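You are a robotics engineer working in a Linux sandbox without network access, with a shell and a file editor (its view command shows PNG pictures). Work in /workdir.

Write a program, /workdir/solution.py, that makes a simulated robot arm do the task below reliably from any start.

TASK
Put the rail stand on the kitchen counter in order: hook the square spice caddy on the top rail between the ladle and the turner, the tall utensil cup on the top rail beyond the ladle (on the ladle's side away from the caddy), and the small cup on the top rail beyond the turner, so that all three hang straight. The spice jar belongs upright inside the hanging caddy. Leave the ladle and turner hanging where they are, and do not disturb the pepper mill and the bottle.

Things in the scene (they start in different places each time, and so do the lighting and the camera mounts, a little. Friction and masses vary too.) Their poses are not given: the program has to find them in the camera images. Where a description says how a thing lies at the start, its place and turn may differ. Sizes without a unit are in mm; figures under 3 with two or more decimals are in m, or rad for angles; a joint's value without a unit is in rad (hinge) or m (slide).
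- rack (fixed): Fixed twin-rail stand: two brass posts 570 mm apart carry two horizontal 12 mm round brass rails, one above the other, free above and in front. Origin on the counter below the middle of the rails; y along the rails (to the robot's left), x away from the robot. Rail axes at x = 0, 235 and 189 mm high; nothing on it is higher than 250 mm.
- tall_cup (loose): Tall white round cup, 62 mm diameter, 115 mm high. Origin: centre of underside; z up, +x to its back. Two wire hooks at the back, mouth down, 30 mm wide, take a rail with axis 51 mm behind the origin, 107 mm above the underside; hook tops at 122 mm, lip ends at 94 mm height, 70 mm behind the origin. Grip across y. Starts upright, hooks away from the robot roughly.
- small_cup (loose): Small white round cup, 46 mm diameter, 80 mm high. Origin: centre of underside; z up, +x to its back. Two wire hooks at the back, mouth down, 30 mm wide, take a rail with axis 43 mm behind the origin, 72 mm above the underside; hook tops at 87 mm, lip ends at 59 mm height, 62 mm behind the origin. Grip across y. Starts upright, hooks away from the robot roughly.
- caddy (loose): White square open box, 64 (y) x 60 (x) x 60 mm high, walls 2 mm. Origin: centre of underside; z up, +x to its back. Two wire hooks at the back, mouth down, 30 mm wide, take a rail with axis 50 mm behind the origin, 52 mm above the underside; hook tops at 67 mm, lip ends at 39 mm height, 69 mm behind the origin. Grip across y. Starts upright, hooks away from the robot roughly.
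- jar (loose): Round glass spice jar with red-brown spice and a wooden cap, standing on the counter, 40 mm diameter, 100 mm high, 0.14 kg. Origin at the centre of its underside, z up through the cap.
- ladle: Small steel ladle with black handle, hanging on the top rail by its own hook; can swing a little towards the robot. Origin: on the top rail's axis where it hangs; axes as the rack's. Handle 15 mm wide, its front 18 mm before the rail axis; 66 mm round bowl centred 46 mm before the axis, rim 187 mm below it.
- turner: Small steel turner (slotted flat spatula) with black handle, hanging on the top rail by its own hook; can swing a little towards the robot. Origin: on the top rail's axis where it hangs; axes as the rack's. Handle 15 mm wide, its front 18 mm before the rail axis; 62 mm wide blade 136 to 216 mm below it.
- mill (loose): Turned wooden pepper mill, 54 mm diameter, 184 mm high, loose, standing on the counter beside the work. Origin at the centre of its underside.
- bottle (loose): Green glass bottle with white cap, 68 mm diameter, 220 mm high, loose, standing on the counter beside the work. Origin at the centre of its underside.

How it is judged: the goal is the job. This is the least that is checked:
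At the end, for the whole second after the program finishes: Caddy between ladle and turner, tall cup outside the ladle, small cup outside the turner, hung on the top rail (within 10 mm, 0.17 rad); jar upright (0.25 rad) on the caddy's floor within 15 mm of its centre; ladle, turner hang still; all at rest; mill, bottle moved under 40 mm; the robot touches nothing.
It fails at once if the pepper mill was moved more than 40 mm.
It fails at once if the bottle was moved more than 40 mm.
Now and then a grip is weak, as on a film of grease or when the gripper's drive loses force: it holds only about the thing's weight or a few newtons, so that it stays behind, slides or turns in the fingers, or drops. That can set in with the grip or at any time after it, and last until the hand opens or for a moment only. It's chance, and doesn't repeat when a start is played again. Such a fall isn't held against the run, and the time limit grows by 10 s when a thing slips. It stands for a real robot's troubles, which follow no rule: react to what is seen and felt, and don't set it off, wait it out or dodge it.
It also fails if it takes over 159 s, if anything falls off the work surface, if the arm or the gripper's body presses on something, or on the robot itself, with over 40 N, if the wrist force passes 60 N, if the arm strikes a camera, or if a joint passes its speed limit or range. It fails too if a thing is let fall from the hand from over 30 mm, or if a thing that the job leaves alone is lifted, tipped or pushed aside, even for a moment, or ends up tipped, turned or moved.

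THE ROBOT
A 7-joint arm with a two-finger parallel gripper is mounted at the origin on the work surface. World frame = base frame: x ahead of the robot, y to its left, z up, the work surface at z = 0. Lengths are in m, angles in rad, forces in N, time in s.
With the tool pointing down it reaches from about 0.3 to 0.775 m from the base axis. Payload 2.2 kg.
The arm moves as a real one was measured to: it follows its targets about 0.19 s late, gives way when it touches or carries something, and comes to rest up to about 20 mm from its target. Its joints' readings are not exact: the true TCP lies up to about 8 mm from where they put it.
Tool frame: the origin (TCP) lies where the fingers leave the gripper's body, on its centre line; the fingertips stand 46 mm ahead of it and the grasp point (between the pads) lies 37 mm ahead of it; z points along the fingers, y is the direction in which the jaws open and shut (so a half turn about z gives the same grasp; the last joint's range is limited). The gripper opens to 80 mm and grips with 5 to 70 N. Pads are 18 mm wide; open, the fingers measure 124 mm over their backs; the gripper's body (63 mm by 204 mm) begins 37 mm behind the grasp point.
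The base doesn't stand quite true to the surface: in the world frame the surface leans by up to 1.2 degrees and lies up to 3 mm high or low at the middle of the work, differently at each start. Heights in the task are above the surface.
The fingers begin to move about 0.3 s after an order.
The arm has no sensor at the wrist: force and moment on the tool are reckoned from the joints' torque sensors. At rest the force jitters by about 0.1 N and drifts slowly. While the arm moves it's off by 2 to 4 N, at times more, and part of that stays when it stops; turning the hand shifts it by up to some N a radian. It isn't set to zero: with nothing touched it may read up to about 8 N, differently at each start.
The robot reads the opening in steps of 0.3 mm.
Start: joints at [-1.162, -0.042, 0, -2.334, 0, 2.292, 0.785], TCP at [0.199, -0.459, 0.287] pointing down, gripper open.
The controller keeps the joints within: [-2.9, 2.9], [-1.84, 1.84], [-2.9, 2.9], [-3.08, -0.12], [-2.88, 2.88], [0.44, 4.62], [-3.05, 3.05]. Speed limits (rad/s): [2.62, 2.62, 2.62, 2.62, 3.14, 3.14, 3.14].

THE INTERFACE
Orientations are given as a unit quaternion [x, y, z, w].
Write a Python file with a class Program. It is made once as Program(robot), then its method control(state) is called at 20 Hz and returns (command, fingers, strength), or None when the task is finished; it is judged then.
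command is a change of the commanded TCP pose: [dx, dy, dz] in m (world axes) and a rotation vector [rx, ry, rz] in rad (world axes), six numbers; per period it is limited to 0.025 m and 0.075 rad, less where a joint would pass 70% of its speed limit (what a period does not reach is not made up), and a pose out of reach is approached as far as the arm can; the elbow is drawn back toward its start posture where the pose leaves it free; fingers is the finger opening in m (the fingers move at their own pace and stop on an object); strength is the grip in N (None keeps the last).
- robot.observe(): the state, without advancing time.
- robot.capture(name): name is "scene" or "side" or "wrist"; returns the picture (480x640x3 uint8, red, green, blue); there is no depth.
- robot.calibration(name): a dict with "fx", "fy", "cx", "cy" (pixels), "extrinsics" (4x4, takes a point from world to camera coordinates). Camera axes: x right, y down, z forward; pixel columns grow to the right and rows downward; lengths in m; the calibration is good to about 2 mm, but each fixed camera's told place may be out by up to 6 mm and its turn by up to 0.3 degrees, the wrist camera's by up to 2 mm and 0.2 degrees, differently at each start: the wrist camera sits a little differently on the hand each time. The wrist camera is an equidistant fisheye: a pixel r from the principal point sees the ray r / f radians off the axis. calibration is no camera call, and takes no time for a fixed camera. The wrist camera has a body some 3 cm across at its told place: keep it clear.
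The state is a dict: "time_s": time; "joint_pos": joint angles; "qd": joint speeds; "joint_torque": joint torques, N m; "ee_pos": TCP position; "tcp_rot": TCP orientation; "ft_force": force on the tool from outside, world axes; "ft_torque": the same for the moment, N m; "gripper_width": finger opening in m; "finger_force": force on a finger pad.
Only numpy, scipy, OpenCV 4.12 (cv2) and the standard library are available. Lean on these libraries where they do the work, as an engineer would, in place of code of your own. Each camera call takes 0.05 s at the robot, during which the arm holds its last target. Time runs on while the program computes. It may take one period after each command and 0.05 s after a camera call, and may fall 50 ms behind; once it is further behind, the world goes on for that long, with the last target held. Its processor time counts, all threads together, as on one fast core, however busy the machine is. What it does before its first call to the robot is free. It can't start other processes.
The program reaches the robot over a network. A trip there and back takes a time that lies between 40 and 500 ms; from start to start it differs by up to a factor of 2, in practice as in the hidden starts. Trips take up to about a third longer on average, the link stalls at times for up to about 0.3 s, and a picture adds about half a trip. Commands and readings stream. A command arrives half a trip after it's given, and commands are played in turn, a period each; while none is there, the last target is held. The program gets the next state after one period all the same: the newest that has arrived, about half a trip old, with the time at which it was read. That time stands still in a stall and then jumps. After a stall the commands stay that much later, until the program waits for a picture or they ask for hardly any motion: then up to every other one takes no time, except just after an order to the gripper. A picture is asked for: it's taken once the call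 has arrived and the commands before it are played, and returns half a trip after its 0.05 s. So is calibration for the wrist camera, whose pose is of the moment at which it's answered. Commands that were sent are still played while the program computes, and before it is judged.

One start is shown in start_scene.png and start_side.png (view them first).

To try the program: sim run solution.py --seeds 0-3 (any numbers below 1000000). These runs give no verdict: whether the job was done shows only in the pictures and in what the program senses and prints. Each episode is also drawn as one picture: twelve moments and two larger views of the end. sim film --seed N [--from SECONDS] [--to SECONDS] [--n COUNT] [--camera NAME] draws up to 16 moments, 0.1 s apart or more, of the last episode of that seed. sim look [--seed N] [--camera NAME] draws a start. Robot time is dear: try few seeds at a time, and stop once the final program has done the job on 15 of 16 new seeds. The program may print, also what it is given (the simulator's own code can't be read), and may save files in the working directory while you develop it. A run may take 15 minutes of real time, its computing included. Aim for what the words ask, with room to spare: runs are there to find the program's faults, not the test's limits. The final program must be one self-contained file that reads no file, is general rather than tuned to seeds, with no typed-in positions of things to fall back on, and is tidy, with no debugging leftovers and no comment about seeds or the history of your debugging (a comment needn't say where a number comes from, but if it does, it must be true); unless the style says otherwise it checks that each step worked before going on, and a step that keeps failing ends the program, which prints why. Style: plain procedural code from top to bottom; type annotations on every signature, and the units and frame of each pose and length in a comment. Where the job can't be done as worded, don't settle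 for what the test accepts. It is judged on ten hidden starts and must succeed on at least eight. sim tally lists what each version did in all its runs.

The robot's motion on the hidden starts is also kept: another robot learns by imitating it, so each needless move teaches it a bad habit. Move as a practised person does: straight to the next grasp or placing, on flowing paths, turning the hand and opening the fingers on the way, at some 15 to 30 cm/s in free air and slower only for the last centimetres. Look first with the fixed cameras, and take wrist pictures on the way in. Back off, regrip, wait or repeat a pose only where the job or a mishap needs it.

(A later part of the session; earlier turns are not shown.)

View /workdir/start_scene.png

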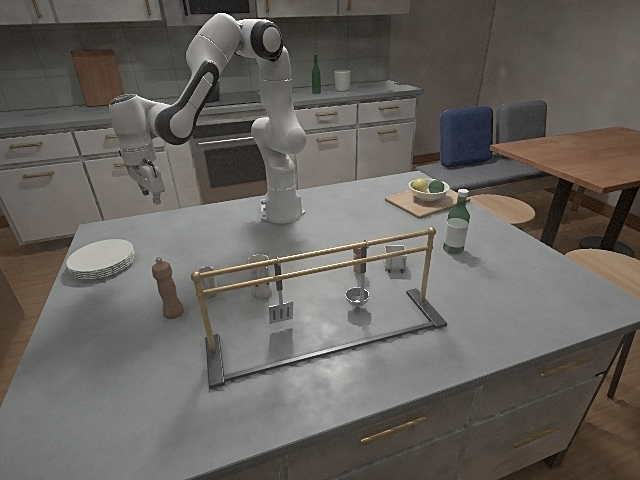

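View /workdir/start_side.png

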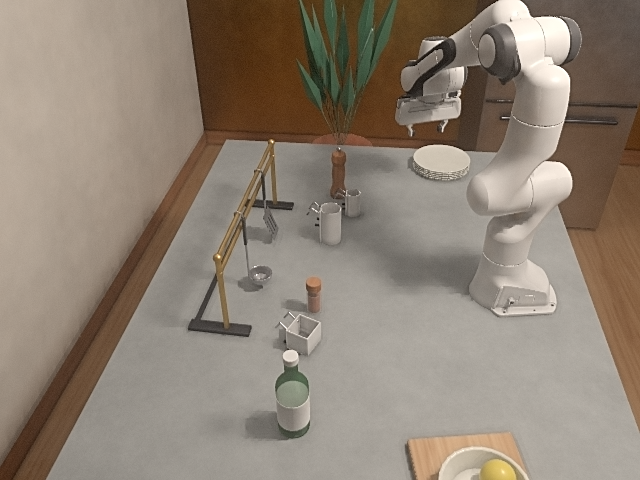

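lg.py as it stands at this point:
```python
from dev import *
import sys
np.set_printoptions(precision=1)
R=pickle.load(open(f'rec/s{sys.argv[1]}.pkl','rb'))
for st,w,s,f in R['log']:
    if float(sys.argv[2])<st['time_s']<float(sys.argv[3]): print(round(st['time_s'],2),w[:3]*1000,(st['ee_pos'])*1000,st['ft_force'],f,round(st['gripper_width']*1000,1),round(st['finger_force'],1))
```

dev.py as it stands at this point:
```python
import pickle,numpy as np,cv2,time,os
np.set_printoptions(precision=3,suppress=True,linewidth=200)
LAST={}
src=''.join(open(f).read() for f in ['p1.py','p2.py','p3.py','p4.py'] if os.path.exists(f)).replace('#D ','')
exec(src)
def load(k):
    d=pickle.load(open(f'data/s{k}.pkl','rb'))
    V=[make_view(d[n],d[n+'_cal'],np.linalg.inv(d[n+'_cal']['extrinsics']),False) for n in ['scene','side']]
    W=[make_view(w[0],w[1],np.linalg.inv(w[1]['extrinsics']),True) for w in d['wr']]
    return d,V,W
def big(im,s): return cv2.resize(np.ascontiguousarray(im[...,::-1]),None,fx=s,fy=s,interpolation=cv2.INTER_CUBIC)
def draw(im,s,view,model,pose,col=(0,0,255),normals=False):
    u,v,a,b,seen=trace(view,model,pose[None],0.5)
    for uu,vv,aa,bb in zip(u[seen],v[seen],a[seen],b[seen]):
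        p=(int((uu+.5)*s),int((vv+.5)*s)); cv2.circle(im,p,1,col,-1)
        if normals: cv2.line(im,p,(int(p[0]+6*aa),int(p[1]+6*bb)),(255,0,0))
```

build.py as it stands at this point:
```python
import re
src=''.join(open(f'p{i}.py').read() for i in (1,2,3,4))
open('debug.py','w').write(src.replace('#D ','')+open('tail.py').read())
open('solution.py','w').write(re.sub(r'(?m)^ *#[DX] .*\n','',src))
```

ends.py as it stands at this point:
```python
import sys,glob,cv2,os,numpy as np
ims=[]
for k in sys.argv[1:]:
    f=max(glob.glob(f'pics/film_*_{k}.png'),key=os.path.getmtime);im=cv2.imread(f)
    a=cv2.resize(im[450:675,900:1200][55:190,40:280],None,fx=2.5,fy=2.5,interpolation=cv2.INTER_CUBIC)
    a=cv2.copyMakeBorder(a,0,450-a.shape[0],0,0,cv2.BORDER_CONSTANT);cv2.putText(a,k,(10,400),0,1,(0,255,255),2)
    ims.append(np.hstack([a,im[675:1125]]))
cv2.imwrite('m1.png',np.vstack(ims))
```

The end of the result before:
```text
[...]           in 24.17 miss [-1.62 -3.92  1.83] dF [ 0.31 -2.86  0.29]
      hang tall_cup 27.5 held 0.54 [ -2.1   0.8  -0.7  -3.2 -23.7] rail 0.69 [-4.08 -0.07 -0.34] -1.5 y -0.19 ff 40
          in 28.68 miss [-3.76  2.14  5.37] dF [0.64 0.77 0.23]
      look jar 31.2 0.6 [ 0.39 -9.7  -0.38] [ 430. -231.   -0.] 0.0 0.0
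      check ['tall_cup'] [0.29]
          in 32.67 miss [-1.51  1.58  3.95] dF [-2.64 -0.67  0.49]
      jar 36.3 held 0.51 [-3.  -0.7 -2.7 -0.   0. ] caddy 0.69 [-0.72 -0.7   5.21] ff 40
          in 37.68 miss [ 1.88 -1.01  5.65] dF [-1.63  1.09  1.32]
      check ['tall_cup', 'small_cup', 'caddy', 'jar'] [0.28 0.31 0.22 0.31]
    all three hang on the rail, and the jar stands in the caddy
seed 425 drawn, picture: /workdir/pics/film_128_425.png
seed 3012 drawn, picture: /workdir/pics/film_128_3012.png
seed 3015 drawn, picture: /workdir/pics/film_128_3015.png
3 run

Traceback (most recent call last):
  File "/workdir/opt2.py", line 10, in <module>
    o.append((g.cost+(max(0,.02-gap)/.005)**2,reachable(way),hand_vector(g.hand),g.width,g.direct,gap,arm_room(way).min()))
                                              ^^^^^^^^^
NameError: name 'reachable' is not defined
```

```bash
cd /workdir && export OMP_NUM_THREADS=1; python3 lg.py 425 10.7 12.1; python3 - <<'E'
from dev import *
for k,t0,t1 in((425,10.3,11.9),(3015,21.4,22.9),(425,19.2,20.7)):
    R=pickle.load(open(f'rec/s{k}.pkl','rb'));L=[l for l in R['log'] if t0<l[0]['time_s']<t1];s0=L[0][0]
    print(k)
    for st,*_ in L[12::3]: print(round(st['time_s'],2),st['ee_pos'],st['ft_force']-s0['ft_force'],st['ft_torque']-s0['ft_torque'])
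E
sim film --seed 425 --from 10.6 --to 12.1 --n 16 --camera wrist
```

```text
10.74 [548.5 266.7 270.2] [532.  263.6 295.1] [ 2.1 -3.9 -0.7] 0.0 45.8 40.0
10.79 [549.2 266.7 265.9] [534.7 263.4 292.2] [ 3.4 -4.7  0.1] 0.0 45.8 40.0
10.84 [549.7 266.7 262.1] [537.1 263.2 288.6] [ 2.8 -5.   0.2] 0.0 45.8 40.0
10.88 [549.9 266.7 258.9] [538.8 262.9 285.3] [ 2.7 -4.2 -1.5] 0.0 45.8 40.0
10.93 [550.1 266.7 256.2] [540.7 262.7 281.1] [ 4.6 -4.5  0.7] 0.0 45.8 40.0
10.98 [550.2 266.7 254. ] [542.3 262.7 276.5] [ 2.2 -3.4  0.2] 0.0 45.8 40.0
11.04 [550.3 266.7 252.6] [543.9 262.8 271. ] [ 3.4 -3.5 -1.1] 0.0 45.8 40.0
11.09 [550.3 266.7 251.8] [544.9 263.1 266.3] [ 6.1 -4.4  0.9] 0.0 45.8 40.0
11.14 [550.3 266.7 251.7] [546.9 263.5 262.9] [ 5.4 -5.1 -0.5] 0.0 45.8 40.0
11.19 [550.3 266.7 251.7] [548.4 263.8 260.1] [ 5.8 -4.4  1.4] 0.0 45.8 40.0
11.22 [550.3 266.7 251.7] [549.2 263.9 258.6] [ 4.9 -4.5  1.4] 0.0 45.8 40.0
11.29 [550.2 264.2 256.6] [550.2 264.2 256.6] [-1.1 -5.7  9.6] 0.072 45.8 40.0
11.34 [550.2 264.2 256.6] [550.2 264.3 256.5] [-1.5 -6.8  7.9] 0.072 45.8 40.0
11.39 [550.2 264.2 256.6] [550.2 264.3 256.5] [-1.7 -6.7  7.7] 0.072 45.8 40.0
11.44 [550.2 264.2 256.6] [550.1 264.4 256.6] [-1.7 -7.   7.3] 0.072 45.8 40.0
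11.49 [550.2 264.2 256.6] [550.1 264.4 256.6] [-1.4 -6.7  7.5] 0.072 45.8 40.0
11.54 [550.2 264.2 256.6] [550.1 264.4 256.7] [-1.9 -5.4  5.6] 0.072 45.8 40.0
11.58 [550.2 264.2 256.6] [550.1 264.5 256.8] [-1.8 -6.   5.3] 0.072 45.8 40.0
11.64 [550.2 264.2 256.6] [550.1 264.5 256.8] [-2.3 -6.   5.1] 0.072 45.8 40.0
11.68 [550.2 264.2 256.6] [550.1 264.6 256.8] [-2.6 -6.4  5.1] 0.072 45.8 40.0
11.74 [550.2 264.2 256.6] [550.1 264.7 256.8] [-0.6 -5.4  3.4] 0.072 46.6 3.5
11.78 [550.2 264.2 256.6] [550.2 264.8 256.9] [ 3.  -4.9  0.7] 0.072 49.3 0.0
11.84 [550.2 264.2 257.1] [550.5 264.7 257. ] [ 2.4 -4.3 -0.3] 0.072 54.4 0.0
11.89 [550.2 264.2 258.5] [550.8 264.3 257. ] [ 4.  -4.7 -0.3] 0.072 58.9 0.0
11.93 [550.2 264.2 261.2] [551. 264. 257.] [ 3.1 -4.3 -0.5] 0.072 63.2 0.0
11.99 [550.2 264.2 265.4] [551.3 263.7 256.9] [ 3.1 -5.2  0.4] 0.072 68.8 0.0
12.03 [550.1 264.2 271.1] [551.4 263.4 256.9] [ 2.9 -5.1 -0. ] 0.072 70.6 0.0
12.08 [550.1 264.2 278.3] [551.6 263.3 256.9] [ 2.6 -5.4  0.1] 0.072 71.6 0.0
425
10.93 [0.541 0.263 0.281] [2.288 0.324 1.027] [-0.001  0.166 -0.275]
11.09 [0.545 0.263 0.266] [3.716 0.448 1.302] [-0.133 -0.232 -0.256]
11.22 [0.549 0.264 0.259] [2.531 0.35  1.798] [-0.005 -0.507 -0.027]
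11.39 [0.55  0.264 0.257] [-4.064 -1.828  8.074] [-0.454  0.659 -0.146]
11.54 [0.55  0.264 0.257] [-4.289 -0.482  5.94 ] [-0.321  0.899 -0.097]
11.68 [0.55  0.265 0.257] [-4.941 -1.538  5.516] [-0.057  0.844 -0.197]
11.84 [0.551 0.265 0.257] [0.003 0.53  0.038] [-0.297  0.276  0.058]
3015
22.01 [0.551 0.056 0.295] [-0.554  1.114  0.799] [-0.09  -0.117  0.103]
22.18 [0.559 0.057 0.279] [0.66  0.251 0.779] [ 0.011 -0.06  -0.011]
22.33 [0.561 0.057 0.266] [-5.676 -0.273 11.822] [0.228 0.735 0.003]
22.48 [0.561 0.057 0.266] [-7.083  0.542  4.711] [-0.301  1.459  0.096]
22.62 [0.561 0.057 0.266] [-6.857 -0.577  3.741] [-0.265  1.288  0.051]
22.77 [0.561 0.057 0.266] [-6.045 -0.439  3.5  ] [-0.31   1.338  0.015]
425
19.81 [0.543 0.047 0.301] [ 0.251 -0.714 -0.057] [ 0.011 -0.092 -0.1  ]
19.97 [0.547 0.048 0.285] [ 1.185 -1.343 -0.141] [ 0.241  0.031 -0.397]
20.11 [0.549 0.048 0.276] [-8.375 -2.039 10.207] [ 0.593 -0.071  0.179]
20.27 [0.549 0.048 0.276] [-7.128 -1.724  7.525] [0.403 0.062 0.168]
20.42 [0.549 0.048 0.277] [-5.122 -1.52   6.026] [ 0.489 -0.251  0.15 ]
20.57 [0.549 0.049 0.277] [-0.797 -0.346  2.502] [ 0.217 -0.553  0.076]
picture: /workdir/pics/part_3_425.png
```

```bash
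cd /workdir && python3 build.py && awk 'length>120{print FNR": "$0}' solution.py; grep -n -i "seed\|debug\|LAST\|SHOW(\|#D\|#X\|lambda" solution.py | grep -v "last"; sed -n '/^def arm_room/,/^def curve/p;/^def search/,/^def reach_for/p;/^def job/,$p' solution.py
```

```text
def arm_room(hands: Array) -> Array:
    """For world poses of the hand (N, 4, 4), how far the arm is from an awkward posture, in rad.

    Negative if a nearly straight wrist would have to spin to lean the hand, or if the elbow is nearly
    stretched or folded. The arm is taken to lie in an upright plane.
    """
    up = hands[:, :3, 2]
    flange = hands[:, :3, 3] + 0.173 * up - (0, 0, 0.333)  # m from the shoulder, world axes
    outward = flange * (1, 1, 0) / np.hypot(flange[:, :1], flange[:, 1:2])
    forearm = outward
    for _ in range(3):
        offset = forearm - up * (forearm * up).sum(1, keepdims=True)
        wrist = flange - 0.088 * offset / np.linalg.norm(offset, axis=1, keepdims=True)  # m from the shoulder
        level, length = np.hypot(wrist[:, 0], wrist[:, 1]), np.linalg.norm(wrist, axis=1)  # m
        # The upper arm is 0.327 m long, the forearm 0.393 m; the forearm's axis is 0.21 rad off its chord.
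        corner = np.arccos(np.clip((length ** 2 + 0.393 ** 2 - 0.327 ** 2) / (2 * length * 0.393), -1, 1))
        slope = (np.arctan2(wrist[:, 2], level) - corner - 0.21)[:, None]
        forearm = np.cos(slope) * wrist * (1, 1, 0) / level[:, None] + np.sin(slope) * (0, 0, 1)
    sideways = np.cross((0, 0, 1), forearm) / np.cos(slope)
    bend, skew = (up * np.cross(forearm, sideways)).sum(1), (up * sideways).sum(1)  # in that plane, and out of it
    return np.minimum(bend - np.abs(skew) + 0.06, 5 * np.minimum(0.69 - length, length - 0.23))


def reach_room(hands: Array) -> float:
    """The least room, in rad, that the arm and its last joint have at world poses of the hand (N, 4, 4)."""
    x, y, _, yaw, lean, _ = hand_vector(hands[0])
    return min(2.7 - abs(lean) - abs(yaw - np.arctan2(y, x) - np.pi / 4), arm_room(hands).min())


# ---------------------------------------------------------------------------------------------
# Choosing grasps, their order, and paths
# ---------------------------------------------------------------------------------------------
PERIOD = 0.05  # s between commands
TURN_LENGTH = 0.24  # m of travel that one rad of turning counts for
METRIC = np.array([1, 1, 1, TURN_LENGTH, TURN_LENGTH, TURN_LENGTH])  # makes all parts of a hand vector m


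def rail_place(world: World, name: str) -> float:
    """Where along the rail a thing belongs: m, rack frame."""
    if name in ("caddy", "jar"):
        return (world.ladle_y + world.turner_y) / 2
    near, far = (world.ladle_y, world.turner_y) if name == "tall_cup" else (world.turner_y, world.ladle_y)
    return (near + np.sign(near - far) * (POST_Y - 0.015)) / 2


def goal_pose(world: World, name: str, rack: Array) -> Array:
    """World pose of a thing in its place, given the rack's world pose."""
    if name == "jar":
        return goal_pose(world, "caddy", rack) @ pose_at(z=0.002)
    return rack @ pose_at(y=rail_place(world, name), z=TOP_RAIL) @ pose_at(*-SEAT[name])


def list_grasps(name: str) -> list[Grasp]:
    """Grasps from above, cheapest first: across the thing, or else pinching its wall to draw it out of a corner."""
    def hand(x: float, y: float, yaw: float, lean: float, sink: float) -> Array:
        """Pose of the hand in the thing's frame, the grasp point over (x, y) and up to `sink` deep; m and rad."""
        depth = (sink - HALF_X[name] * abs(np.sin(lean))) / np.cos(lean)  # m of the grasp point below the top
        return pose_at(x, y, HEIGHT[name] - depth, yaw, lean) @ pose_at(z=PAD_DEPTH)

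    facet = np.pi / 8  # rad between two sides of a cup
    width = 2 * HALF_Y[name]  # m
    turns = {"jar": np.arange(-7, 9) * facet, "caddy": [0, np.pi]}.get(name, np.array([0, 1, -1, 8, 7, 9]) * facet)
    grasps = []
    for turn, lean in itertools.product(turns, (0.0, -0.25, -0.5, 0.25, 0.5)):
        direct = -0.3 <= lean <= 0 and (name == "jar" or abs(turn) < 0.5)
        cost = abs(lean) + (0.2 if name == "jar" else 1.5) * min(abs(turn), 1.0) + 0.1 * abs(turn)
        grasps.append(Grasp(hand(0, 0, turn, lean, 0.025 if turn == 0 else 0.022), width,
                            min(width + 0.026, FULL_OPEN), direct, cost + (0 if direct else REGRIP_COST)))
    if name in HOOKED:
        for side, flip, lean in itertools.product(np.arange(4, 13, 4 if name == "caddy" else 1) * facet,
                                                  (1, -1), (0.0, -0.3, 0.3)):
            x, y = (HALF_X[name] - 0.0015) * np.cos(side), (HALF_Y[name] - 0.0015) * np.sin(side)  # m, on the wall
            turn = (side + flip * np.pi / 2 + np.pi) % (2 * np.pi) - np.pi
            direct = lean <= 0 and abs(turn) < 0.1
            grasps.append(Grasp(hand(x, y, turn, lean, 0.022), 0.003, 0.026, direct,
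                                2 + 0.2 * abs(turn) + abs(lean) + (0 if direct else REGRIP_COST)))
    return sorted(grasps, key=attrgetter("cost"))


GRASPS = {name: list_grasps(name) for name in HOOKED + ("jar",)}


def choose_grasp(world: World, name: str, aside: bool, begun: Optional[Grasp] = None) -> tuple[Grasp, float, float]:
    """The best grasp of a thing where it stands, its cost, and its clearance in m.

    With `aside` it is not to go to its place yet. A grasp `begun` has the edge, and one that has missed loses it.
    """
    pose, goal = world.things[name], goal_pose(world, name, world.rack)  # world frame
    cloud = obstacles(world, name)
    best = GRASPS[name][0], np.inf, -1.0
    for grasp in GRASPS[name]:
        edge = (begun is not None and begun.hand is grasp.hand) - sum(hand is grasp.hand for hand in world.missed)
        if grasp.cost - edge >= best[1]:
            continue
        way_in = pose @ grasp.hand @ pose_at(z=np.linspace(0, HOVER, 4))  # world frame
        room = reach_room(way_in)  # rad
        if room > -0.1:
            solid = hand_solid(grasp.opening)
            blocked = name in HOOKED and clearance(solid, (goal @ grasp.hand)[None], cloud)[0] < 0.006
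            if grasp.direct and (aside or blocked):
                grasp = replace(grasp, direct=False, cost=grasp.cost + REGRIP_COST)
            gap = clearance(solid, way_in, cloud).min()  # m
            cost = grasp.cost - edge + (max(0.0, 0.02 - gap) / 0.005) ** 2 + 100 * max(0.0, -room)
            best = min(best, (grasp, cost, gap), key=itemgetter(1))
    return best


def choose_next(world: World, todo: list[str], start: Array) -> tuple[str, bool]:
    """The thing to fetch first, in the order with the roomiest grasps and least travel from `start` (m, world).

    Also returns whether it is only to be moved aside, because it would be boxed in when its turn comes.
    """
    @cache
    def cost(name: str, placed: frozenset, aside: bool) -> float:
        moved = {other: goal_pose(world, other, world.rack) for other in placed}  # world frame
        return choose_grasp(replace(world, things={**world.things, **moved}), name, aside)[1]

    plans = []
    for order in itertools.permutations(todo):
        if "jar" in order and "caddy" in order[order.index("jar"):]:
            continue
        total, at, first = 0.0, start, (order[0], False)
        for i, name in enumerate(order):
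            least, when = cost(name, frozenset(order[:i]), False), None
            if least > REGRIP_COST + 1:
                asides = [(cost(name, frozenset(order[:k]), True) + 1, k) for k in range(i)]
                least, when = min([(least, None)] + asides, key=itemgetter(0))
            first = (name, True) if when == 0 else first
            total += least + np.linalg.norm(world.things[name][:2, 3] - at[:2])
            at = goal_pose(world, name, world.rack)[:3, 3]  # m, world
        plans.append((total, first))
    return min(plans)[1]


def choose_free_spot(world: World, name: str, grip: Array, start: Array) -> Array:
    """World pose on the counter near the world pose `start` where a thing can be set down and gripped anew.

    `grip` is the hand's pose in the thing's frame.
    """
    x, y = (grid.ravel() for grid in np.meshgrid(start[0, 3] + span(0.21, 0.03), start[1, 3] + span(0.21, 0.03)))
    yaws = np.array([[yaw_of(start)], [yaw_of(world.rack)]])
    spots = pose_at(x, y, start[2, 3], yaws).reshape(-1, 4, 4)  # world frame
    ways = (np.hypot(x - start[0, 3], y - start[1, 3]) + 0.05 * np.abs(np.sin((yaws - yaw_of(start)) / 2))).ravel()  # m
    # Leave room for what is still to hang on the rail, and for the hand round the other things.
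    others = [other for other in GRASPS if other != name]
    cloud = np.vstack([obstacles(world, name)]
                      + [thing_cloud(other, goal_pose(world, other, world.rack)) for other in others])
    later = np.array([world.things[other] @ GRASPS[other][0].hand for other in others])  # world frame
    best, least = start, np.inf
    for i in np.argsort(ways):
        if ways[i] >= least:
            break
        spot, hands = spots[i], spots[i] @ np.array([grip, GRASPS[name][0].hand])  # world frame
        in_front = apply(np.linalg.inv(world.rack), spot[:3, 3])[0] < -0.1
        if in_front and 0.34 < np.hypot(*spot[:2, 3]) < 0.62 and min(reach_room(hands), reach_room(hands[1:])) > 0:
            gap = min(clearance(hand_solid(FULL_OPEN), np.vstack([hands, hands @ pose_at(z=HOVER)]), cloud).min(),
                      clearance(thing_solid(name), spot[None], cloud)[0],
                      clearance(hand_solid(FULL_OPEN), later, thing_cloud(name, spot)).min())  # m
            cost = ways[i] + 20 * max(0.0, 0.028 - gap)
            if cost < least:
                best, least = spot, cost
    return best


def curve(knots: Any, count: int = 200) -> Array:
def search(arm: Arm, world: World, name: str, empty: list[Array]) -> Steps:
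    """Lift the hand out of the cameras' way and look all over the counter for a thing that has gone missing.

    `empty` holds world poses where it is known not to be.
    """
    print(f"looking for the {name}")
    del world.things[name]
    aside = pose_at(*arm.wanted[:2] * 0.42 / np.hypot(*arm.wanted[:2]), 0.33)  # world frame
    yield from travel(arm, world, aside, FULL_OPEN)
    views = [fixed_view(arm, camera) for camera in FIXED_CAMERAS]
    for view, rack in zip(views, world.racks_seen):
        cover_rack(view, rack, world.ladle_y, world.turner_y)
        for other, pose in world.things.items():
            cover(view, whole_model(other), rack @ np.linalg.inv(world.rack) @ pose)
    score, _, pose = find_standing(views, name, world.rack, [*world.things.values(), *empty])
    if score < 0.2:
        raise Trouble(f"the {name} is nowhere to be seen standing")
    world.things[name] = pose_at(*pose[:2, 3], 0.0, yaw_of(pose))


def reach_for(arm: Arm, world: World, name: str, grasp: Grasp) -> Steps:
def job(arm: Arm) -> Steps:
    """The whole task."""
    world = survey(arm)
    todo, unchecked = list(GRASPS), []
    attempts = dict.fromkeys(todo, 0)
    name, aside = None, False
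    while todo or unchecked:
        if todo:
            if aside or name not in todo:
                name, aside = choose_next(world, todo, arm.wanted)
            attempts[name] += 1
            if attempts[name] > ATTEMPTS:
                raise Trouble(f"the {name} is not in its place after {ATTEMPTS} attempts")
            grasp = yield from look_at(arm, world, name, aside)
        else:
            yield from travel(arm, world, pose_at(-0.06, 0, 0.07) @ pose_at(*arm.wanted), arm.fingers)
            unchecked = list(GRASPS)

        # While the arm stands anyway, see that what was let go has stayed in its place.
        confirmed = in_place(arm, world, unchecked) if unchecked else []
        doubtful, unchecked = [other for other in unchecked if other not in confirmed], []
        for other in doubtful:
            if not (yield from still_there(arm, world, other)):
                print(f"the {other} is not in its place")
                yield from search(arm, world, other, [])
                todo.append(other)
        if doubtful or not todo:
            name = None
        elif grasp is None:
            yield from search(arm, world, name, [world.things[name]])
        elif (yield from deliver(arm, world, name, grasp)):
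            todo.remove(name)
            unchecked.append(name)
    print("all three hang on the rail, and the jar stands in the caddy")


class Program:
    """Runs the job, one command per call."""

    def __init__(self, robot: Any) -> None:
        self.arm = connect(robot)
        self.steps = job(self.arm)

    def control(self, state: dict) -> Optional[tuple]:
        """The next command, or None when the job is done or cannot go on."""
        self.arm.state = state
        try:
            return next(self.steps, None)
        except Trouble as trouble:
            print(f"stopped: {trouble}")
            return None
```

```bash
cd /workdir && sed -i 's/    aside = pose_at(\*arm.wanted/    raised = pose_at(*arm.wanted/; s/travel(arm, world, aside, FULL_OPEN)/travel(arm, world, raised, FULL_OPEN)/' p4.py && sed -i 's/name: str, grip: Array, start/name: str, holding: Array, start/; s/`grip` is the hand/`holding` is the hand/; s/np.array(\[grip, GRASPS/np.array([holding, GRASPS/' p3.py && python3 build.py && awk 'length>120' solution.py; OMP_NUM_THREADS=1 python3 dry.py 3015 && md5sum solution.py && sim run solution.py --seeds 5000-5003 | tee f1.txt | grep -v "drawn\|printed"; python3 ends.py 5000 5001 5002 5003
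```

View /workdir/m1.png

```text
3015 T40 cpu4.0 room0.32 jar[y3.1 l0.00 w40 ASIDE] small[y0.4 l0.00 w46] {'bottle': (13, 12.3, 'small_cup')} 
cc05c3c89845199677168dc63ef693ba  solution.py
seed 5000: ran (46.32 s, 3.71 s of it while the program computed)
  peaks (forces smoothed over 0.04 s; joint_speed as a share of its limit): {'wrist_N': 9.74, 'joint_speed': 0.4}
    the grip on the small_cup is not to be trusted: setting it down
    all three hang on the rail, and the jar stands in the caddy
seed 5001: ran (45.78 s, 4.15 s of it while the program computed)
  peaks (forces smoothed over 0.04 s; joint_speed as a share of its limit): {'wrist_N': 4.01, 'joint_speed': 0.36}
    all three hang on the rail, and the jar stands in the caddy
seed 5002: ran (44.63 s, 3.87 s of it while the program computed)
  peaks (forces smoothed over 0.04 s; joint_speed as a share of its limit): {'wrist_N': 9.06, 'joint_speed': 0.35}
    all three hang on the rail, and the jar stands in the caddy
seed 5003: ran (42.18 s, 2.77 s of it while the program computed)
  peaks (forces smoothed over 0.04 s; joint_speed as a share of its limit): {'wrist_N': 15.84, 'joint_speed': 0.42}
    all three hang on the rail, and the jar stands in the caddy
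4 run
```

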